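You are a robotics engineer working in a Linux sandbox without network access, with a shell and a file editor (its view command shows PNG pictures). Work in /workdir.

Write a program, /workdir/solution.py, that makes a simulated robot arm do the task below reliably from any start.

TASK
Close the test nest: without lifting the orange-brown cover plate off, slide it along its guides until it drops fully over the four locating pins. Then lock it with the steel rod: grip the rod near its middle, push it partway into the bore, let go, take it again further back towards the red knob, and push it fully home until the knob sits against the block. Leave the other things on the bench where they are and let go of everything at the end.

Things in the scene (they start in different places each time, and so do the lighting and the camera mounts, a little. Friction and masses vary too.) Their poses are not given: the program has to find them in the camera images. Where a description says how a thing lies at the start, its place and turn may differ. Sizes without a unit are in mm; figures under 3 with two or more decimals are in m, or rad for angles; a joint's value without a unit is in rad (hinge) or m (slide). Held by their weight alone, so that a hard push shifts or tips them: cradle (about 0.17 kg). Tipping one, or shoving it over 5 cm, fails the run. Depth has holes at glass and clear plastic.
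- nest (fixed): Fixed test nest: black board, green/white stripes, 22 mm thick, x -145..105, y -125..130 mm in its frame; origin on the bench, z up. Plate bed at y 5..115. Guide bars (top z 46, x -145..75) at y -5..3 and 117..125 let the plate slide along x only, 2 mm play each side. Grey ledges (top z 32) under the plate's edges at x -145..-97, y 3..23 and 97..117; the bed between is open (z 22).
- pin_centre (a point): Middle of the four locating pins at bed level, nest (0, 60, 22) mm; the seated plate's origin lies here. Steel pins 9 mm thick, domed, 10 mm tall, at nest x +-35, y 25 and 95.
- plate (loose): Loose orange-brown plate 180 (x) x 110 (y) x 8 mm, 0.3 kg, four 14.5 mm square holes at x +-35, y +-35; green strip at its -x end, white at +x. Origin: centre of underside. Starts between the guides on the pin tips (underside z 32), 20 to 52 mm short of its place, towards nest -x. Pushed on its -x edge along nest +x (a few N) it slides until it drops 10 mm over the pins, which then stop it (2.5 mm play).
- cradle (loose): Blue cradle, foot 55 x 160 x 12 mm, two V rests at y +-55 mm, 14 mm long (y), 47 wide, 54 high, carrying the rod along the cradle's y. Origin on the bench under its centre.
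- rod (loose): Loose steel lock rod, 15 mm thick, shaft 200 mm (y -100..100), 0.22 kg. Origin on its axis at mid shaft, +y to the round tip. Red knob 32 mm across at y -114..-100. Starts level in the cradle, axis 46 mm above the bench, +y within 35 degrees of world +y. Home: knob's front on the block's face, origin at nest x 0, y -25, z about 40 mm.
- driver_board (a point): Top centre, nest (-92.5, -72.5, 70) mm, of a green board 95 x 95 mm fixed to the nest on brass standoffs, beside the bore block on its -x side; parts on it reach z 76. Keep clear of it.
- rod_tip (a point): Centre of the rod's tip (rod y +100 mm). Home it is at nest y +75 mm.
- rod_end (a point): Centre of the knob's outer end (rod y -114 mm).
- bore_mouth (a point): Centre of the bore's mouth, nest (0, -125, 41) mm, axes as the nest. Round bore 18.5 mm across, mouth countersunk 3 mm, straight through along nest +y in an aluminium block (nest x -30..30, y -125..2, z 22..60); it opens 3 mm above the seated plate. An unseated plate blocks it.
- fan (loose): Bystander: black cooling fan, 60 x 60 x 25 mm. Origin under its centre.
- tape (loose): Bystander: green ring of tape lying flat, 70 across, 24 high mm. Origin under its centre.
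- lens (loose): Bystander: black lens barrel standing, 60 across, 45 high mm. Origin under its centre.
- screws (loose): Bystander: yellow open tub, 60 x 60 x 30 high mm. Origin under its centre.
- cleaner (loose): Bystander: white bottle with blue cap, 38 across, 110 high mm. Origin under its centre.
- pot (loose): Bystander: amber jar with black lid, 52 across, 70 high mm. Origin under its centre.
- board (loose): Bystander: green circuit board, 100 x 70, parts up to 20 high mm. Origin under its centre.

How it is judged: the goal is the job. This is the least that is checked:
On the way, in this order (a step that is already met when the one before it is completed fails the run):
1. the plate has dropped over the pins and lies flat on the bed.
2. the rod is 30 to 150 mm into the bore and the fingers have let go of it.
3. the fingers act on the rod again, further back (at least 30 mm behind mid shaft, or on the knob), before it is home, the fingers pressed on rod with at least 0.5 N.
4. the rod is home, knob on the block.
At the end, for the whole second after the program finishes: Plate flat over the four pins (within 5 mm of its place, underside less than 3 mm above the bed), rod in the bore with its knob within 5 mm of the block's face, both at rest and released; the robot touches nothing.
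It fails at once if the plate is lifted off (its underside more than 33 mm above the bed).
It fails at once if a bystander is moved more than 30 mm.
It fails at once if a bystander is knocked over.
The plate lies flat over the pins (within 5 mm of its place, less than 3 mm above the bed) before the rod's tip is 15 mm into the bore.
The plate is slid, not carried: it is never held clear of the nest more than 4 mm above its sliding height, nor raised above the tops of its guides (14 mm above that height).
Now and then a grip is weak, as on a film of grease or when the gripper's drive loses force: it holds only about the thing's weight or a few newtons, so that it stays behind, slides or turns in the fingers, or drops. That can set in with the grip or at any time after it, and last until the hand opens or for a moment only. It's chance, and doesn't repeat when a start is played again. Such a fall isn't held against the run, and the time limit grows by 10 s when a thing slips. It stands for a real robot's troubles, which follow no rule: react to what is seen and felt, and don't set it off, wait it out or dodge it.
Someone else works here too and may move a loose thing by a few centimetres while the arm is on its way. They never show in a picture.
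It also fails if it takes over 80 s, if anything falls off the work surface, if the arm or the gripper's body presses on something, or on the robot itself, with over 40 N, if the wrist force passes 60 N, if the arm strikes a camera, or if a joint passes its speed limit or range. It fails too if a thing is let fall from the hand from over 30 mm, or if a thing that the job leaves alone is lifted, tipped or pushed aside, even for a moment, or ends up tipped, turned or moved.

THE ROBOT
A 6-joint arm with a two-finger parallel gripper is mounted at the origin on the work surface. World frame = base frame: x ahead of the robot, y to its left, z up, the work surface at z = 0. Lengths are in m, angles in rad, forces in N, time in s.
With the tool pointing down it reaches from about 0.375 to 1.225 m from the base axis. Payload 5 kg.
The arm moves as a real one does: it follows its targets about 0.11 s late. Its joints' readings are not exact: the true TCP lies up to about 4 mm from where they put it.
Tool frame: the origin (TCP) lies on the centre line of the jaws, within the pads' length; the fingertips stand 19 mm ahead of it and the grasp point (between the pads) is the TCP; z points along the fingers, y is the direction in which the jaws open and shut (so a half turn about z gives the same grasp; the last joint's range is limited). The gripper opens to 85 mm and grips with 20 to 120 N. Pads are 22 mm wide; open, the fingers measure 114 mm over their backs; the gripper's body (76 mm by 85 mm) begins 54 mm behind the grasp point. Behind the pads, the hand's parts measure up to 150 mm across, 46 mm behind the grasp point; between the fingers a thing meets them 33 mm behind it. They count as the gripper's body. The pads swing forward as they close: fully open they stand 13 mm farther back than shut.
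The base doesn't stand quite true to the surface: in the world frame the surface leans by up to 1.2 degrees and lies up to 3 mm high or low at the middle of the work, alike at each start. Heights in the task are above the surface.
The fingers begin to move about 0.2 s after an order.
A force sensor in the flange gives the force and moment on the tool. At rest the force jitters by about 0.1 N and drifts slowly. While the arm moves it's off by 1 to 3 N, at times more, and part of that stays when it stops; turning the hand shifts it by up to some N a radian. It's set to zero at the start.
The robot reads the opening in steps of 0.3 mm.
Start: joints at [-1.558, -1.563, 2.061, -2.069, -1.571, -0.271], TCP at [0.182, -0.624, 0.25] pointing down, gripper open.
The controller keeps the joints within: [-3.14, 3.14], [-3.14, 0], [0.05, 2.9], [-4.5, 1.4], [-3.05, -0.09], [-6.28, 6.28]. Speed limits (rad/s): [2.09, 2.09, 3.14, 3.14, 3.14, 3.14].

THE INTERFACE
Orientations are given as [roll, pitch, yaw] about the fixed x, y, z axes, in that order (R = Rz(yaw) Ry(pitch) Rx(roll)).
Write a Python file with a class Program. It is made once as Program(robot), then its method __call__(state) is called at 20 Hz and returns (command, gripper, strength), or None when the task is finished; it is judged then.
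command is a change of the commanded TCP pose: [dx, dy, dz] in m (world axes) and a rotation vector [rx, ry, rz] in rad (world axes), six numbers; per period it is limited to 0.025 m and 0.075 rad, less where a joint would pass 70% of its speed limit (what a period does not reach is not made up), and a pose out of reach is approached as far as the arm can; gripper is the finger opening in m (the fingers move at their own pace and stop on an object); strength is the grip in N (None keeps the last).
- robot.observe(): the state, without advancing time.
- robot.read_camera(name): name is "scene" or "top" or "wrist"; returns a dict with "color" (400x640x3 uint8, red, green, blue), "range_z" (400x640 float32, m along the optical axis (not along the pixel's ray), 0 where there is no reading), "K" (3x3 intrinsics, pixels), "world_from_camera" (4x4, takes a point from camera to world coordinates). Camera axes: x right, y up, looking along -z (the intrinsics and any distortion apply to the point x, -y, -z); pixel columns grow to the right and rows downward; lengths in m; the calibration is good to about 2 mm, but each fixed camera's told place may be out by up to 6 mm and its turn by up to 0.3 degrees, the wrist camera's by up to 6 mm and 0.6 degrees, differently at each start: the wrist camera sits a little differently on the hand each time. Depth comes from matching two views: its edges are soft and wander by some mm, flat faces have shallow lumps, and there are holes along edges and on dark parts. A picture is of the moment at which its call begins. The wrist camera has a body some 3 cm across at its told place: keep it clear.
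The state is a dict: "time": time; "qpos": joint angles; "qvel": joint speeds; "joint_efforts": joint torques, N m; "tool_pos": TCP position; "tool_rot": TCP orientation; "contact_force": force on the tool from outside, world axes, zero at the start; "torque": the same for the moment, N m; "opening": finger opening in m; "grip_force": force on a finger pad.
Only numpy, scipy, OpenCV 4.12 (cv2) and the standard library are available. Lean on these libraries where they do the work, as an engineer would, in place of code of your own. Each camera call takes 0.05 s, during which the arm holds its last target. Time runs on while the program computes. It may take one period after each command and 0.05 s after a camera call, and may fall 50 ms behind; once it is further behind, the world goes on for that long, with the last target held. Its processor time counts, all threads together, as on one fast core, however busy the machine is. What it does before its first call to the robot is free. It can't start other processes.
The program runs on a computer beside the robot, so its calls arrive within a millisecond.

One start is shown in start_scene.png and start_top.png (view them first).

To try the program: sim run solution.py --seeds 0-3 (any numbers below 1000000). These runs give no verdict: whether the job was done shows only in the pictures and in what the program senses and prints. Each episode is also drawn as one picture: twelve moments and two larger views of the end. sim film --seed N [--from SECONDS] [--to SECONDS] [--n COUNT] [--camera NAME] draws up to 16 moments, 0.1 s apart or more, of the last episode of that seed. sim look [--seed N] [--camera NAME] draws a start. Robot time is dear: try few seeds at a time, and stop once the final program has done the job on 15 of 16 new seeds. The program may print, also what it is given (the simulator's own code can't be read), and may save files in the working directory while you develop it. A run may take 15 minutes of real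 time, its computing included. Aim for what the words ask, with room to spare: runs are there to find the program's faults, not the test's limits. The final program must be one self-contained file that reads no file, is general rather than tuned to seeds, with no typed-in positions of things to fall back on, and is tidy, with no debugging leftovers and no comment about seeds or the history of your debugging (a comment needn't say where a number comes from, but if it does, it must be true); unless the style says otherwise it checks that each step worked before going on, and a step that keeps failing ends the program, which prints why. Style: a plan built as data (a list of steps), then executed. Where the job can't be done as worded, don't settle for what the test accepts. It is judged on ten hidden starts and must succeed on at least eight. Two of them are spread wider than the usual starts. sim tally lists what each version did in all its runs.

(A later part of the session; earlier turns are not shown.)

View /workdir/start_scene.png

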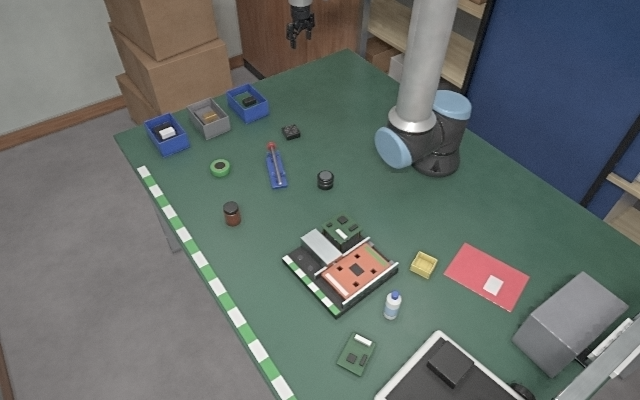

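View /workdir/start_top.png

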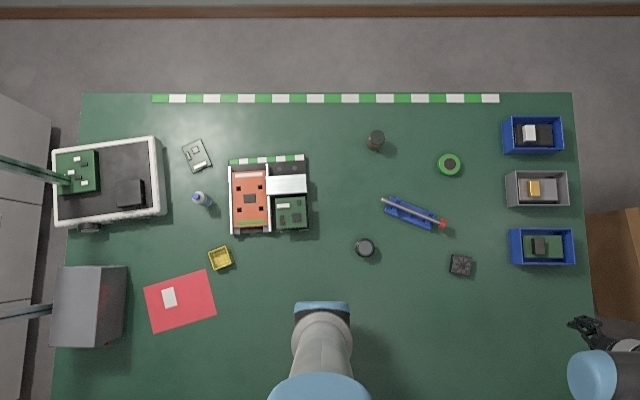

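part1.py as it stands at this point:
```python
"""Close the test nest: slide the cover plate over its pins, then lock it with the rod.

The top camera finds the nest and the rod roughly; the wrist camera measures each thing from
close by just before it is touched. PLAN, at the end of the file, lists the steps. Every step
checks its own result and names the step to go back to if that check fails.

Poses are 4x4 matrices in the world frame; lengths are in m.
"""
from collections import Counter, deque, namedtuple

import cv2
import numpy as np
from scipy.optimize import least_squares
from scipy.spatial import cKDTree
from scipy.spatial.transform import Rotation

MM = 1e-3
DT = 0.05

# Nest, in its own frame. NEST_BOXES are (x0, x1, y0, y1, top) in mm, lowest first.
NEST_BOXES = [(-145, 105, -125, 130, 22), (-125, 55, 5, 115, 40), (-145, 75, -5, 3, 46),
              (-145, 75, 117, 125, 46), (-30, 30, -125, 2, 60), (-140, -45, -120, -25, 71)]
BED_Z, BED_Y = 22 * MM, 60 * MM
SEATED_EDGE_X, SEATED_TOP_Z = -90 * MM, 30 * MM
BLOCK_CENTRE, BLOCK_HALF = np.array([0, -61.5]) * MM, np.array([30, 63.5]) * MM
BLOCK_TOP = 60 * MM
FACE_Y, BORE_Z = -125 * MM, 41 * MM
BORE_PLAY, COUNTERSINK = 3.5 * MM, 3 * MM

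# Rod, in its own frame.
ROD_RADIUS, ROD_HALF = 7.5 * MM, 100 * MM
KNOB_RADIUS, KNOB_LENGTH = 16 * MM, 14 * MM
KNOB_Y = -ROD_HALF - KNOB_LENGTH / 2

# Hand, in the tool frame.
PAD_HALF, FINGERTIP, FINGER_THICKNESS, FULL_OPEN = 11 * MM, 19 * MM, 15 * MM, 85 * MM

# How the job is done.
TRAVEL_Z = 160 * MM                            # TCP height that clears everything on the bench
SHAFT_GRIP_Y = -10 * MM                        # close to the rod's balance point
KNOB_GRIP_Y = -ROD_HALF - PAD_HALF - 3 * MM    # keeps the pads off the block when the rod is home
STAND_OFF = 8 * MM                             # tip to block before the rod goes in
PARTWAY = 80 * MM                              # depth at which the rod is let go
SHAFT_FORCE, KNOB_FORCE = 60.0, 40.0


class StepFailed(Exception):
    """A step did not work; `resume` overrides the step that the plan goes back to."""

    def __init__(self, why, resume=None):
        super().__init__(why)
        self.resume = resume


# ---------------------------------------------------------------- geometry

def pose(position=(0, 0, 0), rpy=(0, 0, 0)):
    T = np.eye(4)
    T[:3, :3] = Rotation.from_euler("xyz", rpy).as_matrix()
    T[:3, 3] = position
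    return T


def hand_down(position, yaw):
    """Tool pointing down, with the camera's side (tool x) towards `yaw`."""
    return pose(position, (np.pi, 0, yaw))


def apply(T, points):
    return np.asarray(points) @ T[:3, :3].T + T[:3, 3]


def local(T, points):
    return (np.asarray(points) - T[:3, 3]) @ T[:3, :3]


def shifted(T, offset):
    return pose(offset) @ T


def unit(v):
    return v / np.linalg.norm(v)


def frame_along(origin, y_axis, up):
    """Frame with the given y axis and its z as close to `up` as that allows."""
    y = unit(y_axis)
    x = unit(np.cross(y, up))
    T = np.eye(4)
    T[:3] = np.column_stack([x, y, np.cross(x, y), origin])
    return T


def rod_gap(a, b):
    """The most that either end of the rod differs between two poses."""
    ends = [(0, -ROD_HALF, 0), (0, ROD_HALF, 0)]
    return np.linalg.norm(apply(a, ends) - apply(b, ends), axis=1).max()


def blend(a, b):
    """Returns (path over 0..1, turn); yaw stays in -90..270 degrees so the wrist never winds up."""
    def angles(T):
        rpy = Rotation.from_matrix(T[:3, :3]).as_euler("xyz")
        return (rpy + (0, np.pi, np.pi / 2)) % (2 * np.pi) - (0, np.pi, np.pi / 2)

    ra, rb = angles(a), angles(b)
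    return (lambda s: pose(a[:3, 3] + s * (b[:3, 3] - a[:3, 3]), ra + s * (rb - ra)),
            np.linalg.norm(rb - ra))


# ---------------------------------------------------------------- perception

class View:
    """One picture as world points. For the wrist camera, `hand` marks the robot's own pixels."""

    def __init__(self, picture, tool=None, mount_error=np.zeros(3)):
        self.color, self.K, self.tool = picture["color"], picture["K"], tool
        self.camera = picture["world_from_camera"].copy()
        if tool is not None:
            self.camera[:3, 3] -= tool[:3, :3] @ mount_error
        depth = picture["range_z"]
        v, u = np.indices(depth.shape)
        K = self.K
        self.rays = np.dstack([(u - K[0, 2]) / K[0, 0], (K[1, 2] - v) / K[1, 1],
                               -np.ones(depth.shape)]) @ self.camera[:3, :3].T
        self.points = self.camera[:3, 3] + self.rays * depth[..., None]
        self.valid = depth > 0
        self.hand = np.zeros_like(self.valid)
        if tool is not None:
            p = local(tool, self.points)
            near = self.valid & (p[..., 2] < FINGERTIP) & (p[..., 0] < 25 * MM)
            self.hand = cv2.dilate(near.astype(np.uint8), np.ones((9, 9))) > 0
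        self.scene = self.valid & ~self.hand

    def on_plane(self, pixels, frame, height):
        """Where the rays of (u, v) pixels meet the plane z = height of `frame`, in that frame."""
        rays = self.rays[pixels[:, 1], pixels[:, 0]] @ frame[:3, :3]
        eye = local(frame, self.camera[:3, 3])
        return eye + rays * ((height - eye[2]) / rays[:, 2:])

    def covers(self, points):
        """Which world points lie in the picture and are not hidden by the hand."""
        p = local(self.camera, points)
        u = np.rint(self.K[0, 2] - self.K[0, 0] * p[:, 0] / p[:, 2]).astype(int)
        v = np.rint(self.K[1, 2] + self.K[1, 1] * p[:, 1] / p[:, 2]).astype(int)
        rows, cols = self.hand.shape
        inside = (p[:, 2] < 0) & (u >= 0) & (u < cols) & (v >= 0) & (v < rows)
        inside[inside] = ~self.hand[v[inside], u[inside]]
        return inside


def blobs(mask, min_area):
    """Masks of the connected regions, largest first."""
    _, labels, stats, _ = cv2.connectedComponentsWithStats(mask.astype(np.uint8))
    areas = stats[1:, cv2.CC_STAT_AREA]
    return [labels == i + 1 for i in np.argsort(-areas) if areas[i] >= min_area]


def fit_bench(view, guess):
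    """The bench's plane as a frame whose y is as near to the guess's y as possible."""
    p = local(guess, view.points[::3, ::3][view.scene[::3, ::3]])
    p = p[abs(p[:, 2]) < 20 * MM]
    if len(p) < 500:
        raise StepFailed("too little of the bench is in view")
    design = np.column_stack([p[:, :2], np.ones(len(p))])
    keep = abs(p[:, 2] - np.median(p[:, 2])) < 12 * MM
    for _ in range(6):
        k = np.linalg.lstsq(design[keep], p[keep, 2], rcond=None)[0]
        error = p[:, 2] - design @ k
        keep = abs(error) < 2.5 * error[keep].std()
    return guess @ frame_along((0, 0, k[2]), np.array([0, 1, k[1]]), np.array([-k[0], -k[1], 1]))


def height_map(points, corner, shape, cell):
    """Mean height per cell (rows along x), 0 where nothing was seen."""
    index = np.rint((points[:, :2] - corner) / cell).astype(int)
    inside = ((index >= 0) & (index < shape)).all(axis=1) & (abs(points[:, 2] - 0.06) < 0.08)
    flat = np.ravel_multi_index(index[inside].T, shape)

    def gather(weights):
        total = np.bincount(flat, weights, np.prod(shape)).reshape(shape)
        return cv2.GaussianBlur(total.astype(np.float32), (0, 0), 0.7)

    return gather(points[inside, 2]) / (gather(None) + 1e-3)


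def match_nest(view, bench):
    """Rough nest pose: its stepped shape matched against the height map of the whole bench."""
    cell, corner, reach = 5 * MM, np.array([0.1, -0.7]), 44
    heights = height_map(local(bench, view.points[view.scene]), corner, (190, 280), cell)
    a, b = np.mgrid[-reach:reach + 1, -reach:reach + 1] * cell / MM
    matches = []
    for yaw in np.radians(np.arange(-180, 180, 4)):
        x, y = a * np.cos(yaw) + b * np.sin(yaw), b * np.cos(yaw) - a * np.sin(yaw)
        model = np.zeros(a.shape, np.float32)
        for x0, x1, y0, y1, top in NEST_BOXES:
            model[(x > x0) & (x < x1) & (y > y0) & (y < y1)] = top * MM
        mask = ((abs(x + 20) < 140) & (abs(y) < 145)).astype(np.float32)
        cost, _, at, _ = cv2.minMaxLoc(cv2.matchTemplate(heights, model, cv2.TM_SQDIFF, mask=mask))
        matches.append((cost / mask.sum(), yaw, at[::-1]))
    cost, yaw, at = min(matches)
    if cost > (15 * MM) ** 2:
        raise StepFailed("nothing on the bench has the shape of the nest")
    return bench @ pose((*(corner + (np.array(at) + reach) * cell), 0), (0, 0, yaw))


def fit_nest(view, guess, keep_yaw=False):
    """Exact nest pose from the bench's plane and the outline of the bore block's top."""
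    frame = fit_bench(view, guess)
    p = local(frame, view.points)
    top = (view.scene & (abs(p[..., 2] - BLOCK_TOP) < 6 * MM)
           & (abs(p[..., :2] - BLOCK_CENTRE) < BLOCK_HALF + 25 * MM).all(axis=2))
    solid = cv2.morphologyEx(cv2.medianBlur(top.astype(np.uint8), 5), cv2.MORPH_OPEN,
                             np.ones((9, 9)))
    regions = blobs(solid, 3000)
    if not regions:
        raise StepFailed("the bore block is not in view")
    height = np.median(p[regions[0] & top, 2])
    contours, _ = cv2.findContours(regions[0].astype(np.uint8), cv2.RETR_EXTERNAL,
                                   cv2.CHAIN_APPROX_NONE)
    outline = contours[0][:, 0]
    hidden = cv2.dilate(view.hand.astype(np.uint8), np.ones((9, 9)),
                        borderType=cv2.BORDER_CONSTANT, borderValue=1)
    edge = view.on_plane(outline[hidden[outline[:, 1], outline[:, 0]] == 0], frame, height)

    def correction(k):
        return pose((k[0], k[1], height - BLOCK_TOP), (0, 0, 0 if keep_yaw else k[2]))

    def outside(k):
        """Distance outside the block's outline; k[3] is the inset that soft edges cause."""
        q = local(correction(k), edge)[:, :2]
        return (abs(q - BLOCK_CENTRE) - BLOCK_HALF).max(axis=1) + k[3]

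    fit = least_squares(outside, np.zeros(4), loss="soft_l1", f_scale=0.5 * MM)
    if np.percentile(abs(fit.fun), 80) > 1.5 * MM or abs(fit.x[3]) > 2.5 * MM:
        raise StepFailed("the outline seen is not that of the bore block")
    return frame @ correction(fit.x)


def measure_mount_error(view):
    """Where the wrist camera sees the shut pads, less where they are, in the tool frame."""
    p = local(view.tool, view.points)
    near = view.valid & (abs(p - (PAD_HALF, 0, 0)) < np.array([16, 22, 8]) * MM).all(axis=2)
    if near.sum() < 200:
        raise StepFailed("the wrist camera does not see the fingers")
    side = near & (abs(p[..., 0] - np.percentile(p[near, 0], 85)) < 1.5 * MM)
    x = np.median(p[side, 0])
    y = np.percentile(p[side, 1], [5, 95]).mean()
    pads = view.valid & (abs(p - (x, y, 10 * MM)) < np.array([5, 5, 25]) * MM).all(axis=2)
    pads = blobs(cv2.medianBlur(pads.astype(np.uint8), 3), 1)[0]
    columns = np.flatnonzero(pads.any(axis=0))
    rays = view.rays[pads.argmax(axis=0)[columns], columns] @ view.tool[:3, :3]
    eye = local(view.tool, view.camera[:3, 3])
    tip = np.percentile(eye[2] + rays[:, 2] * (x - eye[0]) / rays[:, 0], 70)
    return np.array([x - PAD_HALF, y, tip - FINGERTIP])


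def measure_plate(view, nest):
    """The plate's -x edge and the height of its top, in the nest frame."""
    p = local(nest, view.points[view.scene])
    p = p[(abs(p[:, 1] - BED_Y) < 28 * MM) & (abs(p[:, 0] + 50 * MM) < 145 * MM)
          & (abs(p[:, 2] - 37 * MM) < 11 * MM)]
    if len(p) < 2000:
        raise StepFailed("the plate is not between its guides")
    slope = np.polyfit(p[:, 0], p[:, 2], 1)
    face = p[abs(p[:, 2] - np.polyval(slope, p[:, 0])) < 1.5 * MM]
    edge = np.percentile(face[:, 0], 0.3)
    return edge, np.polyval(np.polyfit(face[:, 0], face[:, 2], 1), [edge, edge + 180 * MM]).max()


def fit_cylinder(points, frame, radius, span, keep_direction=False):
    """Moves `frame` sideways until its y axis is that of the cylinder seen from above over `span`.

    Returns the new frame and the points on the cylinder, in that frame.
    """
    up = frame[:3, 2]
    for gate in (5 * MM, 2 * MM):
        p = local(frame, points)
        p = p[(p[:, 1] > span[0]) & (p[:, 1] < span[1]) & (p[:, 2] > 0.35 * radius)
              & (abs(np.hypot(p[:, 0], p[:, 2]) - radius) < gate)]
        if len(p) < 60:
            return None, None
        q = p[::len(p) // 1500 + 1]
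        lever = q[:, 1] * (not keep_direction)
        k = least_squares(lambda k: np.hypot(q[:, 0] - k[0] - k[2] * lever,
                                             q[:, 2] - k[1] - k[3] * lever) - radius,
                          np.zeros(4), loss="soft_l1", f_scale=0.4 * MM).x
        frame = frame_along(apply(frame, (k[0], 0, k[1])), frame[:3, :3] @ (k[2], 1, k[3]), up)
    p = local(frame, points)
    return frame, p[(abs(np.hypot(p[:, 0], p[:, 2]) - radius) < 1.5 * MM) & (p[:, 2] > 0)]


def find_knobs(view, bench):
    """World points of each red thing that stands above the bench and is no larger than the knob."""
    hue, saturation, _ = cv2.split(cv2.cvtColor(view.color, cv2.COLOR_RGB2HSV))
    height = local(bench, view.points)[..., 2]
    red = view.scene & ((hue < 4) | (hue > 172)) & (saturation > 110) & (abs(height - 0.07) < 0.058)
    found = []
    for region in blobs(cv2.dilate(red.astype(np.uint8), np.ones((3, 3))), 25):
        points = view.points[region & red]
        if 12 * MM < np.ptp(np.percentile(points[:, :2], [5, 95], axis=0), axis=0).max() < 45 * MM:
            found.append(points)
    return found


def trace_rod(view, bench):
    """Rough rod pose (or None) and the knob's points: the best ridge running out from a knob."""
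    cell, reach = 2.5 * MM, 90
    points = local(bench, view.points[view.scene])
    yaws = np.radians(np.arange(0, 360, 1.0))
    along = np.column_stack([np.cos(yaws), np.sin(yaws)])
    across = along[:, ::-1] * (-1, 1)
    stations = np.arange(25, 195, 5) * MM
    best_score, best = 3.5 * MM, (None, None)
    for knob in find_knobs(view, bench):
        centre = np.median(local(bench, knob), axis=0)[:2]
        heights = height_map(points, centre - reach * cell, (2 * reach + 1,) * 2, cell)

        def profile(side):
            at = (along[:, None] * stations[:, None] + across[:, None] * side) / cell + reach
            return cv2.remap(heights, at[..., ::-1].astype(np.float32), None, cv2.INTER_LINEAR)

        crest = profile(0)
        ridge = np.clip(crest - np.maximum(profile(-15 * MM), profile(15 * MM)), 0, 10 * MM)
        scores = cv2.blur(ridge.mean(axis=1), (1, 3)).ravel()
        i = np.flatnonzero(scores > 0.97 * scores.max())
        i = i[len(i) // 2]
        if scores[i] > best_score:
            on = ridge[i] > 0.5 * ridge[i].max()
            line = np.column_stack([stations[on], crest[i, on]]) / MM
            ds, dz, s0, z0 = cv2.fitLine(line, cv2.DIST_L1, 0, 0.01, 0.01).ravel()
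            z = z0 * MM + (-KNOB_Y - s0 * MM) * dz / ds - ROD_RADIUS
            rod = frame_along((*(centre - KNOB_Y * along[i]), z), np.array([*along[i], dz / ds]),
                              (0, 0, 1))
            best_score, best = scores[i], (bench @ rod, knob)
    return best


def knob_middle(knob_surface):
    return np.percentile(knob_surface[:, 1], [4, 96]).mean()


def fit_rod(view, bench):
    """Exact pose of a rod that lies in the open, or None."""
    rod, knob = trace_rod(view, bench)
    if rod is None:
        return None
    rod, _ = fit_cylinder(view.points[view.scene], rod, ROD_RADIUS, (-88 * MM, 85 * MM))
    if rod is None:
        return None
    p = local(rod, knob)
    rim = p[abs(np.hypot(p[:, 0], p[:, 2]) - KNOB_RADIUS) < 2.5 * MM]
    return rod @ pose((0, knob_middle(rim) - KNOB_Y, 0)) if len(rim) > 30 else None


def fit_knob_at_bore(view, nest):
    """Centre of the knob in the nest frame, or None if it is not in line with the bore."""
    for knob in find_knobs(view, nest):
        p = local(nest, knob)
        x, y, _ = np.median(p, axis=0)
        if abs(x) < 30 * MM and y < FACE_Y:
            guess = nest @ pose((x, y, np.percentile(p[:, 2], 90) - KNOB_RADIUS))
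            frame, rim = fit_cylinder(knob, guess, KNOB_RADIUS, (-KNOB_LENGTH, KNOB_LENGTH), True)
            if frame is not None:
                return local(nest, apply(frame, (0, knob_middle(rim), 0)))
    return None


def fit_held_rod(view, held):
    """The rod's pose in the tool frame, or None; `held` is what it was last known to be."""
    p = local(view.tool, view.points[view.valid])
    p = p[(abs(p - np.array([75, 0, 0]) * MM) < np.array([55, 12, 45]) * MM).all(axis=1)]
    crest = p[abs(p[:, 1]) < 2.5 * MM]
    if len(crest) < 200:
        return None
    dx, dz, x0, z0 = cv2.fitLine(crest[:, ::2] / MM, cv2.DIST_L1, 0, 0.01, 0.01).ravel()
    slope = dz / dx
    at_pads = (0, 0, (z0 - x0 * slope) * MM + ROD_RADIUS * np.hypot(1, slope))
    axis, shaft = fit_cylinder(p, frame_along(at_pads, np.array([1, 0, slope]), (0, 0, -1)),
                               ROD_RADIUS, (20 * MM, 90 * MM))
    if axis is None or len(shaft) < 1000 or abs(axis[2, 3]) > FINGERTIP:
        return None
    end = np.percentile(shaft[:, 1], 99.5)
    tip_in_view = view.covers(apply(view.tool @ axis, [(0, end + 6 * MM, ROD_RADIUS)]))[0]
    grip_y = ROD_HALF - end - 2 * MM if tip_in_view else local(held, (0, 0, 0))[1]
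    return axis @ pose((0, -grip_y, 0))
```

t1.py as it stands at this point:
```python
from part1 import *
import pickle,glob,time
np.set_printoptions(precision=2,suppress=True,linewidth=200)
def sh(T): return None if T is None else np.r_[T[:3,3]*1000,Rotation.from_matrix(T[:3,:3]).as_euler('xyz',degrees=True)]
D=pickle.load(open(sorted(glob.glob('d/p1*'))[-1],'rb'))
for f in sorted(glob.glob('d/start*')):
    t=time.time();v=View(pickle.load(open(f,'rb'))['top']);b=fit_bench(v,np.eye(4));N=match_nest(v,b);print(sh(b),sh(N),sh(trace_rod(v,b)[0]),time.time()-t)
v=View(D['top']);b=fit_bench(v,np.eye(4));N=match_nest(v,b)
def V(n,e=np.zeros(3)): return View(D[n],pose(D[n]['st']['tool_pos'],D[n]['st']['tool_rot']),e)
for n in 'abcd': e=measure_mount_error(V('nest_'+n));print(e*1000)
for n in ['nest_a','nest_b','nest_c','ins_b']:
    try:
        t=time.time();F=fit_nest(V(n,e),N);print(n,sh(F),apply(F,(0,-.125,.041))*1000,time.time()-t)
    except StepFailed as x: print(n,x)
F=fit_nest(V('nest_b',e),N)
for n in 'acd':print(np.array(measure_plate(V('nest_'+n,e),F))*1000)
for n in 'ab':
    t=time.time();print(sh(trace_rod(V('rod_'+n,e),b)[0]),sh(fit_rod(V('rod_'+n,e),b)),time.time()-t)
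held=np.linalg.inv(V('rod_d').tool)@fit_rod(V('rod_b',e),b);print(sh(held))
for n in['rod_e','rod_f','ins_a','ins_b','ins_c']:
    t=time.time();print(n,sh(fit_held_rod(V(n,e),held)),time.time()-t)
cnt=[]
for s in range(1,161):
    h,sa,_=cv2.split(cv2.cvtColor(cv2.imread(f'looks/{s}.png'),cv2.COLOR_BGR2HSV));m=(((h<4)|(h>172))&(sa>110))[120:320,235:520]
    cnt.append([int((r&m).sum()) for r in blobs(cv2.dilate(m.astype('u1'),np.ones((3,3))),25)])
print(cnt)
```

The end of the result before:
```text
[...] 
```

```bash
cd /workdir; cat > t2.py <<'E'
from part1 import *
import pickle,glob
np.set_printoptions(precision=2,suppress=True,linewidth=200)
ims=[]
for s in (11,15,34,35,36,38,41,42,68,71,1,2):
    im=cv2.imread(f'looks/{s}.png');h,sa,v=cv2.split(cv2.cvtColor(im,cv2.COLOR_BGR2HSV));m=(((h<5)|(h>170))&(sa>60));m[:,:380]=0;m[:,520:]=0;m[:165]=0;m[320:]=0
    r=blobs(m,1)[0];y,x=np.argwhere(r).mean(0).astype(int);print(s,r.sum(),np.percentile(sa[r],[10,50,90]),np.percentile((h[r].astype(int)+90)%180-90,[10,50,90]));ims.append(cv2.resize(im[y-15:y+15,x-15:x+15],None,fx=5,fy=5,interpolation=0))
cv2.imwrite('m.png',np.hstack(ims))
D=pickle.load(open(sorted(glob.glob('d/p1*'))[-1],'rb'))
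for n,(y,x) in (('rod_a',(53,281)),('rod_b',(332,288)),('nest_b',(150,220)),('ins_a',(230,520))):
    print(n,cv2.cvtColor(D[n]['color'],cv2.COLOR_RGB2HSV)[y-4:y+5:4,x-16:x+17:8].reshape(-1,3).T)
for th in (70,80,90):
  cnt=[]
  for s in range(1,161):
    h,sa,_=cv2.split(cv2.cvtColor(cv2.imread(f'looks/{s}.png'),cv2.COLOR_BGR2HSV));m=(((h<5)|(h>170))&(sa>th))[165:320,380:520]
    cnt.append(max([int((r&m).sum()) for r in blobs(cv2.dilate(m.astype('u1'),np.ones((3,3))),25)]+[0]))
  print(th,sorted(cnt)[:30])
E
python3 t2.py
```

View /workdir/m.png

```text
11 27 [ 88.8  98.  109.4] [2. 3. 4.]
15 34 [ 68.   95.  112.1] [1. 2. 4.]
34 41 [ 73.  89. 109.] [1. 2. 4.]
35 30 [ 76.7  89.5 100. ] [1.9 2.  3. ]
36 44 [ 77.5  99.  110. ] [-1.  1.  3.]
38 31 [ 83.  96. 108.] [1. 2. 4.]
41 33 [79.  87.  99.8] [1.2 2.  4. ]
42 40 [ 72.   93.  108.2] [0.  1.5 4. ]
68 36 [ 70.5  96.5 111.5] [2. 3. 4.]
71 30 [70.9 87.  92.1] [2. 3. 4.]
1 57 [ 89. 118. 131.] [0.6 2.  4. ]
2 47 [ 86.4 111.  129.4] [1. 2. 3.]
rod_a [[  1   1   0   0   1   0   0   1   1   1   0   0   0   1   1]
 [167 144 137 154 165 161 143 140 158 167 162 143 141 157 167]
 [192 229 238 240 232 201 229 236 237 230 202 225 237 241 228]]
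rod_b [[  4 179   0   0   0   5   1   0   0   0   8   1   0   0   1]
 [111 144 152 160 173 107 169 145 162 173  78 171 158 164 163]
 [216 255 222 240 205 205 254 251 250 197 183 255 254 249 185]]
nest_b [[  7   7   7   7   7   7   7   7   7   7   7   7   7   7   7]
 [125 126 128 129 127 124 127 127 127 128 124 126 127 129 129]
 [241 238 239 238 242 241 239 242 242 241 240 240 241 240 243]]
ins_a [[ 10   9   9   9   9   9   9   9   9   8   9   9   9   9   8]
 [119 118 113 117 117 117 121 120 117 100 115 119 122 125  68]
 [141 147 154 153 153 140 141 145 150 164 135 143 144 141 169]]
70 [22, 24, 25, 27, 28, 28, 29, 30, 30, 30, 30, 30, 31, 32, 32, 32, 33, 34, 34, 34, 35, 35, 35, 35, 35, 35, 35, 36, 36, 36]
80 [19, 20, 22, 23, 24, 24, 25, 25, 26, 26, 27, 27, 27, 27, 28, 28, 29, 29, 29, 29, 30, 30, 30, 31, 31, 31, 32, 32, 32, 32]
90 [0, 7, 13, 14, 14, 17, 17, 19, 19, 20, 21, 21, 22, 22, 22, 23, 24, 24, 24, 25, 25, 25, 25, 25, 26, 26, 27, 27, 28, 28]
```

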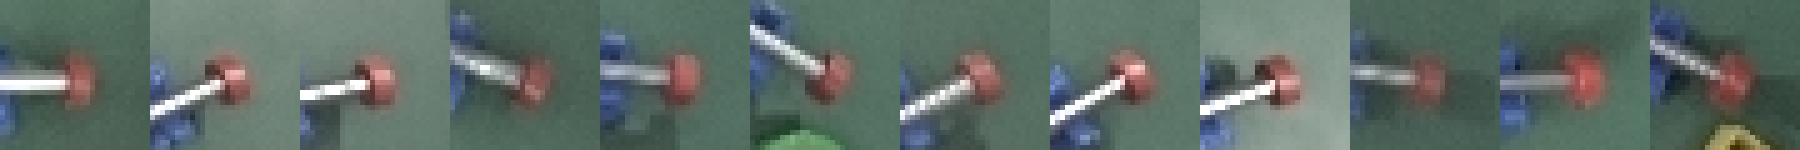

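```bash
cd /workdir; python3 - <<'E'
s=open('part1.py').read()
s=s.replace('''def find_knobs(view, bench):
    """World points of each red thing that stands above the bench and is no larger than the knob."""
    hue, saturation, _ = cv2.split(cv2.cvtColor(view.color, cv2.COLOR_RGB2HSV))
    height = local(bench, view.points)[..., 2]
    red = view.scene & ((hue < 4) | (hue > 172)) & (saturation > 110) & (abs(height - 0.07) < 0.058)
''','''def find_knobs(view, nest):
    """World points of each red thing, other than the plate, that has about the knob's size."""
    hue, saturation, _ = cv2.split(cv2.cvtColor(view.color, cv2.COLOR_RGB2HSV))
    x, y, z = np.moveaxis(local(nest, view.points), 2, 0)
    plate = (abs(x + 35 * MM) < 140 * MM) & (abs(y - BED_Y) < 70 * MM) & (z < 50 * MM)
    red = (view.scene & ((hue < 5) | (hue > 170)) & (saturation > 60) & ~plate
           & (z > 12 * MM) & (z < 130 * MM))
''')
s=s.replace('def trace_rod(view, bench):','def trace_rod(view, nest):').replace('def fit_rod(view, bench):','def fit_rod(view, nest):').replace('trace_rod(view, bench)','trace_rod(view, nest)')
a=s.index('def trace_rod');b=s.index('def knob_middle')
s=s[:a]+s[a:b].replace('bench','nest')+s[b:]
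s=s.replace('''        depth = picture["range_z"]
''','''        self.depth = depth = picture["range_z"]
''')
open('part1.py','w').write(s)
E
cat > part2.py <<'E'

# ---------------------------------------------------------------- keeping clear

def rod_outline():
    """Points on the rod's surface, in its frame."""
    ring = [(np.cos(a), np.sin(a)) for a in np.radians(np.arange(0, 360, 22.5))]
    knob = [(KNOB_RADIUS * c, KNOB_Y + side * KNOB_LENGTH / 2, KNOB_RADIUS * s)
            for c, s in ring for side in (-1, 1)]
    shaft = [(ROD_RADIUS * c, y, ROD_RADIUS * s)
             for c, s in ring[::2] for y in np.linspace(-ROD_HALF, ROD_HALF, 21)]
    return np.array(knob + shaft)


def fingertip_outline(opening):
    """Points on the ends of the two fingers, in the tool frame."""
    return np.array([(x, side * (opening / 2 + y), FINGERTIP) for side in (-1, 1)
                     for x in np.linspace(-PAD_HALF, PAD_HALF, 5)
                     for y in np.linspace(0, FINGER_THICKNESS, 4)])


def held_outline(held):
    """Points on the fingertips and on the rod they hold, in the tool frame."""
    return np.vstack([apply(held, rod_outline()), fingertip_outline(2 * ROD_RADIUS)])


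def standing_things(view, bench, rod, floor):
    """World points more than `floor` above the bench, without the rod and without edge smear."""
    box = np.ones((3, 3))
    step = cv2.dilate(view.depth, box) - cv2.erode(np.where(view.valid, view.depth, 9), box)
    points = view.points[view.scene & (step < 0.015 * view.depth)]
    height = local(bench, points)[:, 2]
    points = points[(height > floor) & (height < TRAVEL_Z)]
    x, y, z = local(rod, points).T
    radius = np.where(y < -ROD_HALF + 5 * MM, KNOB_RADIUS, ROD_RADIUS) + 4 * MM
    return points[(np.hypot(x, z) > radius) | (abs(y) > ROD_HALF + KNOB_LENGTH + 5 * MM)]


def clearance_gauge(things, bench, centre, reach):
    """A function giving the distance from world points to the things near `centre`.

    Each thing is taken to be solid from its top down to the bench.
    """
    cell = 2 * MM
    tops = local(bench, things[np.linalg.norm(things[:, :2] - centre[:2], axis=1) < reach])
    tops = np.unique(np.rint(tops / cell), axis=0) * cell
    solid = [tops[tops[:, 2] > drop] - (0, 0, drop) for drop in np.arange(0, TRAVEL_Z, 2 * cell)]
    tree = cKDTree(np.vstack(solid), balanced_tree=False)
    far = 20 * MM
    return lambda points: min(tree.query(local(bench, points), distance_upper_bound=far)[0].min(), far)


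def choose_shaft_grip(rod, bench, things):
    """Hand pose and finger opening for a grip near the rod's middle that leaves the fingers room."""
    gauge = clearance_gauge(things, bench, rod[:3, 3], 90 * MM)
    options = []
    for rise in (0, 7 * MM, 13 * MM):
        for along in np.array([0, 10, -10, 20, 30]) * MM:
            for opening in (40 * MM, 26 * MM):
                hand = rod @ hand_down((0, SHAFT_GRIP_Y + along, rise), np.pi / 2)
                hand = off_the_bench(hand, bench, opening)
                room = gauge(apply(hand, fingertip_outline(opening)))
                if room > 5 * MM:
                    return hand, opening
                options.append((room, hand, opening))
    room, hand, opening = max(options, key=lambda option: option[0])
    if room < 2 * MM:
        raise StepFailed("there is no room for the fingers beside the rod")
    return hand, opening


def off_the_bench(hand, bench, opening):
    """The hand pose, drawn back if need be until the fingertips are 3 mm above the bench."""
    lowest = local(bench, apply(hand, fingertip_outline(opening)))[:, 2].min()
    return hand @ pose((0, 0, min(0, lowest - 3 * MM)))


def rod_in_bore(depth, tilt=0.0, side=0.0, play=0.0):
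    """Rod pose in the nest frame with its tip `depth` into the bore.

    The knob is swung out by `tilt`, upwards turned by `side` towards +x, but never by more than
    would take up `play` of the bore's clearance.
    """
    engaged = max(depth - ROD_RADIUS - COUNTERSINK, 0)
    tilt = min(tilt, np.arctan2(play, engaged))
    axis = np.array([-np.sin(tilt) * np.sin(side), np.cos(tilt), -np.sin(tilt) * np.cos(side)])
    pivot = COUNTERSINK + engaged / 2
    origin = np.array([0, FACE_Y + pivot, BORE_Z]) + axis * (depth - pivot - ROD_HALF)
    return frame_along(origin, axis, (0, 0, 1))


def choose_entry(nest, things, held):
    """The straightest way into the bore on which knob and fingers miss what stands before it."""
    before = things[local(nest, things)[:, 1] < FACE_Y - 25 * MM]
    gauge = clearance_gauge(before, nest, apply(nest, (0, FACE_Y - 130 * MM, 0)), 150 * MM)
    outline = local(held, held_outline(held))
    depths = np.linspace(-STAND_OFF, PARTWAY, 23)
    entries = [(0.0, 0.0, 0.0)] + [
        (np.radians(tilt), np.radians(side), play * BORE_PLAY) for play in (0.4, 0.7, 0.95)
        for tilt in (3, 6, 9, 12) for side in (0, 45, -45, 90, -90)]
    options = []
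    for entry in entries:
        room = gauge(np.vstack([apply(nest @ rod_in_bore(d, *entry), outline) for d in depths]))
        if room > 6 * MM:
            return entry
        options.append((room, entry))
    room, entry = max(options)
    if room < 2 * MM:
        raise StepFailed("something stands in the rod's only way into the bore")
    return entry


# ---------------------------------------------------------------- the arm

class Arm:
    """Motions are generators that set `target` and yield once per control period."""

    def __init__(self, robot, state):
        self.robot = robot
        self.forces = deque(maxlen=5)
        self.sense(state)
        self.target = self.tool
        self.opening, self.strength = FULL_OPEN, 40.0
        self.gripped_width = None
        self.mount_error = np.zeros(3)

    def sense(self, state):
        self.state = state
        self.tool = pose(state["tool_pos"], state["tool_rot"])
        self.forces.append(state["contact_force"] @ self.tool[:3, :3])

    def force(self, tare):
        """Force on the tool in world axes; the sensor's offset turns with the hand."""
        return self.tool[:3, :3] @ (np.mean(list(self.forces)[-2:], axis=0) - tare)

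    def look(self):
        state = self.robot.observe()
        return View(self.robot.read_camera("wrist"), pose(state["tool_pos"], state["tool_rot"]),
                    self.mount_error)

    def tick(self):
        yield
        if self.gripped_width and self.state["opening"] < self.gripped_width - 6 * MM:
            self.gripped_width = None
            raise StepFailed("the rod slipped out of the fingers")

    def wait(self, seconds):
        for _ in range(round(seconds / DT)):
            yield from self.tick()

    def move(self, goal, speed=0.28, settle=0.3):
        """Smooth move through free space at a mean `speed`; any real contact stops it."""
        path, turn = blend(self.target, goal)
        distance = np.linalg.norm(goal[:3, 3] - self.target[:3, 3])
        seconds = max(distance / speed, turn / 0.9, np.sqrt(distance / 0.2), 0.2)
        tare = np.mean(self.forces, axis=0)
        for s in np.linspace(0, 1, int(seconds / DT) + 2)[1:]:
            self.target = path(s * s * (3 - 2 * s))
            yield from self.tick()
            if np.linalg.norm(self.force(tare)) > 18 + 8 * turn:
                self.target = self.tool
                raise StepFailed("the hand met something on its way")
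        yield from self.wait(settle)

    def rise(self, height, settle=0.0):
        """Straight up until the TCP is at least at world z = `height`."""
        lift = height - self.target[2, 3]
        if lift > 0:
            yield from self.move(shifted(self.target, (0, 0, lift)), settle=settle)

    def feel_along(self, path, start, end, direction, speed, limit, give_way=False):
        """Follows path(s) at speed(s) until `end` or until `limit` N oppose `direction`.

        With `give_way` the hand yields to sideways forces. Returns how far s got.
        """
        tare = np.mean(self.forces, axis=0)
        s, offset, pace = start, np.zeros(3), 0.0
        while s < end:
            force = self.force(tare)
            against = -force @ direction
            sideways = force + against * direction
            size = np.linalg.norm(sideways)
            if against > limit or size > 30:
                lag = (self.target[:3, 3] - self.tool[:3, 3]) @ direction
                self.target = shifted(self.target, -lag * direction)
                yield from self.wait(0.2)
                return s - lag
            if give_way and size > 2:
                offset += sideways / size * min(size - 2, 15) * 0.025 * MM
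            ease = np.clip(1.3 - max(against / limit, size / 15), 0.25, 1)
            pace = min(pace + 0.25 * DT, speed(s) * ease, 8 * MM + 6 * (end - s))
            s = min(s + pace * DT, end)
            self.target = shifted(path(s), offset)
            yield from self.tick()
        yield from self.wait(0.25)
        return end

    def feel_to(self, goal, speed, limit=8.0):
        """Straight, guarded move; returns by how much it fell short."""
        line = goal[:3, 3] - self.target[:3, 3]
        length = np.linalg.norm(line)
        path, _ = blend(self.target, goal)
        return length - (yield from self.feel_along(lambda s: path(s / length), 0, length,
                                                    line / length, lambda s: speed, limit))

    def fingers(self, opening):
        """Moves the fingers and waits until they stand still."""
        self.opening, self.gripped_width = opening, None
        yield from self.wait(0.35)
        for _ in range(30):
            before = self.state["opening"]
            yield from self.tick()
            if abs(self.state["opening"] - before) < 0.1 * MM:
                return

    def grip(self, width, strength):
        self.strength = strength
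        yield from self.fingers(0.0)
        yield from self.wait(0.15)
        if abs(self.state["opening"] - width) > 4 * MM:
            raise StepFailed(f"the fingers stopped at {self.state['opening'] / MM:.0f} mm, "
                             f"not on the rod's {width / MM:.0f} mm")
        if self.state["grip_force"] < 0.5 * strength:
            raise StepFailed("the grip is weak")
        self.gripped_width = self.state["opening"]


# ---------------------------------------------------------------- the job

class Job:
    """The steps, and what they have found out so far."""

    def __init__(self, arm):
        self.arm = arm
        self.parked = arm.target
        self.nest = self.rod = None    # where they were last seen
        self.bench = None              # the bench's plane where the rod lies
        self.things = None             # points on everything else that stands on the bench
        self.held = None               # the rod in the tool frame while its shaft is gripped
        self.entry = None              # tilt, side and play for rod_in_bore
        self.depth = None              # of the rod's tip in the bore

    def over_nest(self, x, y, z, yaw):
        return self.nest @ hand_down((x, y, z), yaw)

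    def travel(self, goal):
        """Up, across and down to a pose above the things on the bench."""
        height = max(TRAVEL_Z, goal[2, 3])
        if np.linalg.norm(goal[:2, 3] - self.arm.target[:2, 3]) > 80 * MM:
            yield from self.arm.rise(TRAVEL_Z)
            if height > goal[2, 3]:
                yield from self.arm.move(shifted(goal, (0, 0, height - goal[2, 3])), settle=0)
        else:
            yield from self.arm.rise(goal[2, 3] - 10 * MM)
        yield from self.arm.move(goal)

    def survey(self):
        """From the parked pose, with the top camera: roughly where everything is."""
        if self.arm.target is not self.parked:
            yield from self.travel(self.parked)
        view = View(self.arm.robot.read_camera("top"))
        bench = fit_bench(view, np.eye(4))
        nest = match_nest(view, bench)
        rod, _ = trace_rod(view, nest)
        if rod is None:
            raise StepFailed("the rod is nowhere to be seen")
        self.rod, self.bench = rod, bench
        self.things = standing_things(view, bench, rod, 16 * MM)
        if self.nest is None:
            self.nest = nest

    def measure_nest(self):
        """Calibrates the wrist camera on the shut fingers, then measures the nest with it."""
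        arm = self.arm
        arm.opening, arm.mount_error = 0.0, np.zeros(3)
        yield from self.travel(self.over_nest(-45 * MM, -30 * MM, 170 * MM, 0))
        error = measure_mount_error(arm.look())
        if np.linalg.norm(error) > 14 * MM:
            raise StepFailed("the fingers are not where the wrist camera should see them")
        arm.mount_error = error
        self.nest = fit_nest(arm.look(), self.nest)

    def look_at_plate(self):
        """Returns the plate's -x edge and whether the plate lies flat over the pins."""
        yield from self.arm.move(self.over_nest(-135 * MM, BED_Y, 110 * MM, 0))
        edge, top = measure_plate(self.arm.look(), self.nest)
        return edge, top < SEATED_TOP_Z + 3 * MM and abs(edge - SEATED_EDGE_X) < 5 * MM

    def slide_plate(self):
        """Pushes the plate's edge with the shut fingers, low enough to follow it as it drops."""
        arm = self.arm
        arm.opening = 0.0
        edge, seated = yield from self.look_at_plate()
        if seated:
            return

        def pads_at(x, above=0.0):
            return self.over_nest(x - PAD_HALF, BED_Y, BED_Z + 4 * MM + FINGERTIP + above, 0)

        start = edge - 7 * MM
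        yield from arm.move(pads_at(start, 26 * MM))
        if (yield from arm.feel_to(pads_at(start), 35 * MM)) > 1 * MM:
            raise StepFailed("the fingers could not get down behind the plate")
        end = yield from arm.feel_along(
            pads_at, start, SEATED_EDGE_X + 2 * MM, self.nest[:3, 0],
            lambda x: 25 * MM if x < SEATED_EDGE_X - 10 * MM else 10 * MM, limit=12.0)
        yield from arm.move(pads_at(end - 5 * MM), settle=0)
        yield from arm.move(pads_at(end - 8 * MM, 35 * MM), settle=0)
        edge, seated = yield from self.look_at_plate()
        if not seated:
            raise StepFailed("the plate has not dropped over the pins")

    def bore_view(self):
        return self.over_nest(0, FACE_Y - 50 * MM, 105 * MM, np.pi / 2)

    def sight_bore(self):
        """Measures the block again, with the hand turned and placed as it will be with the rod."""
        yield from self.travel(self.bore_view())
        self.nest = fit_nest(self.arm.look(), self.nest, keep_yaw=True)

    def rod_view(self, along, above):
        """Upright hand over the rod as last seen, with the knob in view between the fingers."""
        level = frame_along(self.rod[:3, 3], self.rod[:3, 1] * (1, 1, 0), (0, 0, 1))
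        return level @ hand_down((0, along, above), np.pi / 2)

    def find_rod(self):
        """Looks from high up, then from close by until two looks in a row agree."""
        arm = self.arm
        arm.opening = FULL_OPEN
        yield from self.travel(self.rod_view(0, TRAVEL_Z + 20 * MM - self.rod[2, 3]))
        rod = fit_rod(arm.look(), self.nest)
        if rod is None:
            yield from arm.move(self.rod_view(20 * MM, 300 * MM))
            rod = fit_rod(arm.look(), self.nest)
        if rod is None:
            yield from self.survey()
            rod = self.rod
        for _ in range(4):
            self.rod = rod
            yield from self.travel(self.rod_view(-35 * MM, max(95 * MM, 135 * MM - rod[2, 3])))
            view = arm.look()
            rod = fit_rod(view, self.nest)
            if rod is None:
                raise StepFailed("the rod is not where it was seen")
            if rod_gap(rod, self.rod) < 6 * MM:
                self.rod, self.bench = rod, fit_bench(view, self.nest)
                self.things = np.vstack([self.things[~view.covers(self.things)],
                                         standing_things(view, self.bench, rod, 6 * MM)])
                return
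        raise StepFailed("the rod does not lie still")

    def take_shaft(self):
        """Grips the rod near its middle and draws it clear of whatever it lay on or in."""
        arm = self.arm
        hand, arm.opening = choose_shaft_grip(self.rod, self.bench, self.things)
        held = np.linalg.inv(hand) @ self.rod
        self.entry = choose_entry(self.nest, self.things, held)
        yield from arm.move(hand @ pose((0, 0, -45 * MM)))
        if (yield from arm.feel_to(hand, 50 * MM)) > 2 * MM:
            raise StepFailed("the fingers could not get down beside the rod")
        seen = fit_held_rod(arm.look(), held)
        if seen is None or rod_gap(seen, held) > 6 * MM:
            raise StepFailed("the rod is not between the fingers")
        yield from arm.grip(2 * ROD_RADIUS, SHAFT_FORCE)
        self.held = held
        x, y, z = local(self.nest, apply(self.rod, (0, ROD_HALF, 0)))
        if abs(x) < 10 * MM and y > FACE_Y - 2 * MM and z < BLOCK_TOP:
            yield from arm.feel_to(hand @ pose((FACE_Y - STAND_OFF - y, 0, 0)), 30 * MM, 20.0)
        yield from arm.move(shifted(arm.target, (0, 0, 20 * MM)), speed=0.04)
        self.check_held()

    def check_held(self):
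        """Measures the rod in the hand anew and returns how far it has moved there."""
        seen = fit_held_rod(self.arm.look(), self.held)
        if seen is None:
            raise StepFailed("the rod has swung out of sight in the fingers")
        moved, self.held = rod_gap(seen, self.held), seen
        if abs(seen[2, 1]) > np.sin(np.radians(7)) or seen[2, 3] > FINGERTIP - 4 * MM:
            raise StepFailed("the rod has turned or slid in the fingers")
        if self.arm.state["grip_force"] < 0.5 * SHAFT_FORCE:
            raise StepFailed("the grip has gone weak")
        return moved

    def hand_for(self, rod_in_nest):
        return self.nest @ rod_in_nest @ np.linalg.inv(self.held)

    def carry_over(self, goal):
        """Carries the rod to above the hand pose `goal`, no higher than the things on the way need."""
        arm = self.arm
        path, _ = blend(arm.target, goal)
        outline = held_outline(self.held)
        poses = [path(s) for s in np.linspace(0, 1, 30)]
        swept = np.vstack([apply(T, outline[::3]) for T in poses])
        gap, _ = cKDTree(swept[:, :2]).query(self.things[:, :2], distance_upper_bound=30 * MM)
        top = self.things[np.isfinite(gap), 2].max(initial=goal[2, 3] - FINGERTIP)
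        hang = max(T[2, 3] - apply(T, outline)[:, 2].min() for T in poses)
        height = top + hang + 12 * MM
        yield from arm.rise(height)
        yield from arm.move(shifted(goal, (0, 0, height - goal[2, 3])), speed=0.18)

    def carry_to_bore(self):
        """Brings the rod's tip before the bore, correcting for how the rod sits in the fingers."""
        arm = self.arm
        before_bore = rod_in_bore(-STAND_OFF, *self.entry)
        yield from self.carry_over(self.hand_for(before_bore))
        if self.check_held() > 2 * MM:
            height = arm.target[2, 3]
            goal = self.hand_for(before_bore)
            yield from arm.move(shifted(goal, (0, 0, max(height - goal[2, 3], 10 * MM))))
        if (yield from arm.feel_to(self.hand_for(before_bore), 50 * MM)) > 1 * MM:
            raise StepFailed("the rod met something on its way down to the bore")
        if self.check_held() > 2 * MM:
            raise StepFailed("the rod is sliding in the fingers")
        yield from arm.move(self.hand_for(before_bore), settle=0.2)

    def insert_partway(self):
        """Pushes the rod into the bore as far as the fingers have room, and lets go."""
        arm = self.arm

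        def path(depth):
            return self.hand_for(rod_in_bore(depth, *self.entry))

        room = ROD_HALF - local(self.held, (0, 0, 0))[1] - PAD_HALF - 15 * MM
        self.depth = min(PARTWAY, room)
        careful_until = 50 * MM if self.entry[0] else 14 * MM
        depth = yield from arm.feel_along(
            path, -STAND_OFF, self.depth, self.nest[:3, 1],
            lambda d: 15 * MM if d < careful_until else 40 * MM, limit=15.0, give_way=True)
        if depth < 45 * MM:
            yield from arm.feel_along(lambda d: path(-d), -depth, STAND_OFF, -self.nest[:3, 1],
                                      lambda d: 25 * MM, limit=25.0, give_way=True)
            raise StepFailed("the rod jams in the bore's mouth", resume="sight the bore")
        self.depth = depth
        yield from self.let_go()

    def let_go(self):
        """Opens the fingers and draws them up past the rod."""
        arm = self.arm
        if self.held is not None:
            self.rod, self.held = arm.tool @ self.held, None
        yield from arm.fingers(min(arm.state["opening"] + 16 * MM, FULL_OPEN))
        yield from arm.rise(arm.target[2, 3] + 45 * MM)

    def look_at_knob(self, view_pose):
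        """Measures the knob and from it how the rod lies in the bore."""
        yield from self.travel(view_pose)
        knob = fit_knob_at_bore(self.arm.look(), self.nest)
        if knob is None:
            raise StepFailed("the knob is not in line with the bore")
        self.depth = knob[1] - KNOB_Y + ROD_HALF - FACE_Y
        pivot = np.array([0, FACE_Y + min(self.depth / 2, BLOCK_HALF[1]), BORE_Z])
        self.rod = self.nest @ frame_along(knob, pivot - knob, (0, 0, 1)) @ pose((0, -KNOB_Y, 0))

    def find_knob(self):
        """Checks that the rod stays in the bore on its own."""
        self.arm.opening = 60 * MM
        knob_y = FACE_Y + self.depth - ROD_HALF + KNOB_Y
        yield from self.look_at_knob(self.over_nest(0, knob_y - 25 * MM, 105 * MM, np.pi / 2))
        if self.depth < 36 * MM:
            raise StepFailed("the rod is not far enough into the bore")

    def take_knob(self):
        arm = self.arm
        arm.opening = 2 * KNOB_RADIUS + 16 * MM
        hand = self.rod @ hand_down((0, KNOB_GRIP_Y, 4 * MM), np.pi / 2)
        hand = off_the_bench(hand, self.nest, arm.opening)
        yield from arm.move(hand @ pose((0, 0, -40 * MM)))
        if (yield from arm.feel_to(hand, 50 * MM)) > 2 * MM:
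            raise StepFailed("the fingers could not get down beside the knob")
        yield from arm.grip(2 * KNOB_RADIUS, KNOB_FORCE)

    def push_home(self):
        """Lifts the knob onto the bore's axis and pushes until the block stops it."""
        arm = self.arm
        grip, home = np.linalg.inv(self.rod) @ arm.target, 2 * ROD_HALF

        def path(depth):
            return self.nest @ rod_in_bore(depth) @ grip

        yield from arm.move(path(self.depth), speed=0.02)
        yield from arm.feel_along(
            path, self.depth, home + 3 * MM, self.nest[:3, 1],
            lambda d: np.clip(4 * (home - 3 * MM - d), 6 * MM, 50 * MM), limit=10.0, give_way=True)
        yield from self.let_go()
        yield from self.look_at_knob(self.bore_view())
        if self.depth < home - 2 * MM:
            raise StepFailed(f"the knob is {(home - self.depth) / MM:.0f} mm short of the block")

    def withdraw(self):
        yield from self.arm.rise(TRAVEL_Z, settle=0.3)

    def set_down(self):
        """Lays the held rod on the bench below if there is room, or else back where it was taken."""
        arm = self.arm
        rod = arm.target @ self.held
        x, y, _ = local(self.nest, rod[:3, 3])
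        heading = unit((rod[:3, 1] @ self.nest[:3, :3]) * (1, 1, 0))
        droop = (KNOB_RADIUS - ROD_RADIUS) / (2 * ROD_HALF)
        lying = self.nest @ frame_along((x, y - 10 * MM, (KNOB_RADIUS + ROD_RADIUS) / 2),
                                        heading - (0, 0, droop), (0, 0, 1))
        gauge = clearance_gauge(self.things, self.nest, lying[:3, 3], 160 * MM)
        outline = np.vstack([rod_outline(), local(self.held, fingertip_outline(40 * MM))])
        if gauge(apply(lying, outline)) > 10 * MM:
            goal = off_the_bench(lying @ np.linalg.inv(self.held), self.nest, 2 * ROD_RADIUS)
        else:
            goal = self.rod @ np.linalg.inv(self.held)
        if np.linalg.norm(goal[:2, 3] - arm.target[:2, 3]) > 30 * MM:
            yield from self.carry_over(goal)
        else:
            yield from arm.move(shifted(goal, (0, 0, max(arm.target[2, 3] - goal[2, 3], 5 * MM))))
        yield from arm.feel_to(goal, 40 * MM, limit=6.0)

    def free_hand(self):
        """After a failed step: puts down what is still held and gets the fingers out of the way."""
        if self.held is not None and self.arm.gripped_width:
            try:
                yield from self.set_down()
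            except StepFailed:
                if self.arm.gripped_width:
                    raise
        yield from self.let_go()


Step = namedtuple("Step", "name action back_to")

PLAN = [
    Step("survey the bench", Job.survey, back_to="survey the bench"),
    Step("measure the nest", Job.measure_nest, back_to="measure the nest"),
    Step("slide the plate", Job.slide_plate, back_to="slide the plate"),
    Step("sight the bore", Job.sight_bore, back_to="sight the bore"),
    Step("find the rod", Job.find_rod, back_to="find the rod"),
    Step("take the shaft", Job.take_shaft, back_to="find the rod"),
    Step("carry to the bore", Job.carry_to_bore, back_to="find the rod"),
    Step("insert partway", Job.insert_partway, back_to="find the knob"),
    Step("find the knob", Job.find_knob, back_to="find the rod"),
    Step("take the knob", Job.take_knob, back_to="find the knob"),
    Step("push home", Job.push_home, back_to="find the knob"),
    Step("withdraw", Job.withdraw, back_to="withdraw"),
]
MAX_TRIES = 4


def execute(plan, job):
    names = [step.name for step in plan]
    failures = Counter()
    index = 0
    while index < len(plan):
        step = plan[index]
        try:
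            yield from step.action(job)
            index += 1
            continue
        except StepFailed as failure:
            print(f"'{step.name}' failed: {failure}")
            index = names.index(failure.resume or step.back_to)
        failures[step.name] += 1
        try:
            yield from job.free_hand()
        except StepFailed as failure:
            print(f"Stopped: could not free the hand: {failure}")
            return
        if failures[step.name] == MAX_TRIES:
            print(f"Stopped: '{step.name}' failed {MAX_TRIES} times.")
            return
    print("Done: the plate is over its pins and the rod is home.")


class Program:
    def __init__(self, robot):
        self.arm = Arm(robot, robot.observe())
        self.sent = self.arm.target
        self.steps = execute(PLAN, Job(self.arm))

    def __call__(self, state):
        arm = self.arm
        arm.sense(state)
        try:
            next(self.steps)
        except StopIteration:
            return None
        turn = Rotation.from_matrix(arm.target[:3, :3] @ self.sent[:3, :3].T).as_rotvec()
        command = np.concatenate([arm.target[:3, 3] - self.sent[:3, 3], turn])
        self.sent = arm.target
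        return command, arm.opening, arm.strength
E
cat > dev.py <<'E'


# ---- development harness
import pickle, time as _t
np.set_printoptions(precision=1,suppress=True,linewidth=200)
REC={'log':[],'pics':[],'marks':[]}
def sh(T): return None if T is None else np.r_[T[:3,3]*1000,Rotation.from_matrix(T[:3,:3]).as_euler('xyz',degrees=True)]
def _spy(name,fmt):
    f=globals()[name]
    def g(*a,**k):
        r=f(*a,**k);print('    ',name,fmt(r));return r
    globals()[name]=g
_spy('fit_nest',sh);_spy('fit_rod',sh);_spy('fit_held_rod',sh);_spy('measure_mount_error',lambda r:r*1000);_spy('measure_plate',lambda r:np.array(r)*1000)
_spy('fit_knob_at_bore',lambda r:None if r is None else r*1000);_spy('choose_entry',lambda r:(np.degrees(r[:2]),r[2]))
def _wrap(st):
    def act(job):
        REC['job']=job;REC['marks'].append((st.name,job.arm.state['time']));print('%.1f'%job.arm.state['time'],st.name)
        yield from st.action(job)
    return st._replace(action=act)
_fa=Arm.feel_along
def _feel(self,path,start,end,direction,*a,**k):
    i=len(REC['log']);tare=np.mean(self.forces,axis=0);r=yield from _fa(self,path,start,end,direction,*a,**k)
    F=np.array([l['contact_force'] for l in REC['log'][i:]]+[self.state['contact_force']])-self.tool[:3,:3]@tare;ag=-F@direction
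    print('     feel %.1f/%.1f against %.1f side %.1f off'%(r*1000,end*1000,ag.max(),np.linalg.norm(F+ag[:,None]*direction,axis=1).max()),(self.target[:3,3]-path(r)[:3,3])*1000);return r
Arm.feel_along=_feel
def _touch(job):
    arm=job.arm
    yield from arm.move(job.over_nest(0,-.03,.06+.019+.008,0))
    yield from arm.feel_to(job.over_nest(0,-.03,.06+.019-.008,0),.005,3.)
    print('     TOUCH fingertip z at block top',local(job.nest,arm.tool[:3,3])[2]*1000-19)
    yield from arm.rise(.13)
#HOOK
PLAN=[_wrap(s) for s in PLAN]
class _Rob:
    def __init__(s,r): s.r=r
    def observe(s): return s.r.observe()
    def read_camera(s,n):
        st=s.r.observe();c=s.r.read_camera(n);REC['pics'].append(dict(c,name=n,st=st));return c
_P=Program
class Program(_P):
    def __init__(s,r): super().__init__(_Rob(r))
    def __call__(s,st):
        REC['log'].append(dict(st,target=s.arm.target))
        r=None
        try: r=super().__call__(st)
        finally:
            if r is None:
                j=REC.pop('job');REC['nest']=j.nest;REC['things']=j.things;REC['err']=s.arm.mount_error
                f='/workdir/d/run_%d.pkl'%(_t.time()*1000);pickle.dump(REC,open(f,'wb'));print(f)
        return r
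E
cat > mk.sh <<'E'
cd /workdir; [ -f part1.py ] && cat part1.py part2.py > solution.py
python3 - "$1" <<'P'
import sys
h=open(sys.argv[1]).read() if sys.argv[1] else ''
open('run.py','w').write(open('solution.py').read()+open('dev.py').read().replace('#HOOK',h))
P
E
echo 'PLAN.insert(2,Step("touch",_touch,"touch"))' > h_touch.py; bash mk.sh h_touch.py; sim run run.py --seeds 2
```

```text
seed 2: stopped at 9.37 s: the force at the wrist passed 60 N (9.37 s, 0.35 s of it while the program computed)
  peaks (forces smoothed over 0.04 s; joint_speed as a share of its limit): {'wrist_N': 62.99, 'joint_speed': 0.42}
  printed:
    0.0 survey the bench
    0.0 measure the nest
         measure_mount_error [-4.5  1.8 -3.3]
         fit_nest [559.1  61.3  -6.8   0.4   0.5 -12. ]
    3.4 touch
         feel 2.9/16.0 against 24.2 side 14.3 off [0. 0. 0.]
         TOUCH fingertip z at block top 65.23466614568486
    6.0 slide the plate
         measure_plate [-122.7   39.3]
         feel 26.0/26.0 against 17.2 side 9.1 off [0. 0. 0.]
seed 2 drawn, picture: /workdir/pics/film_4_2.png
1 run
```

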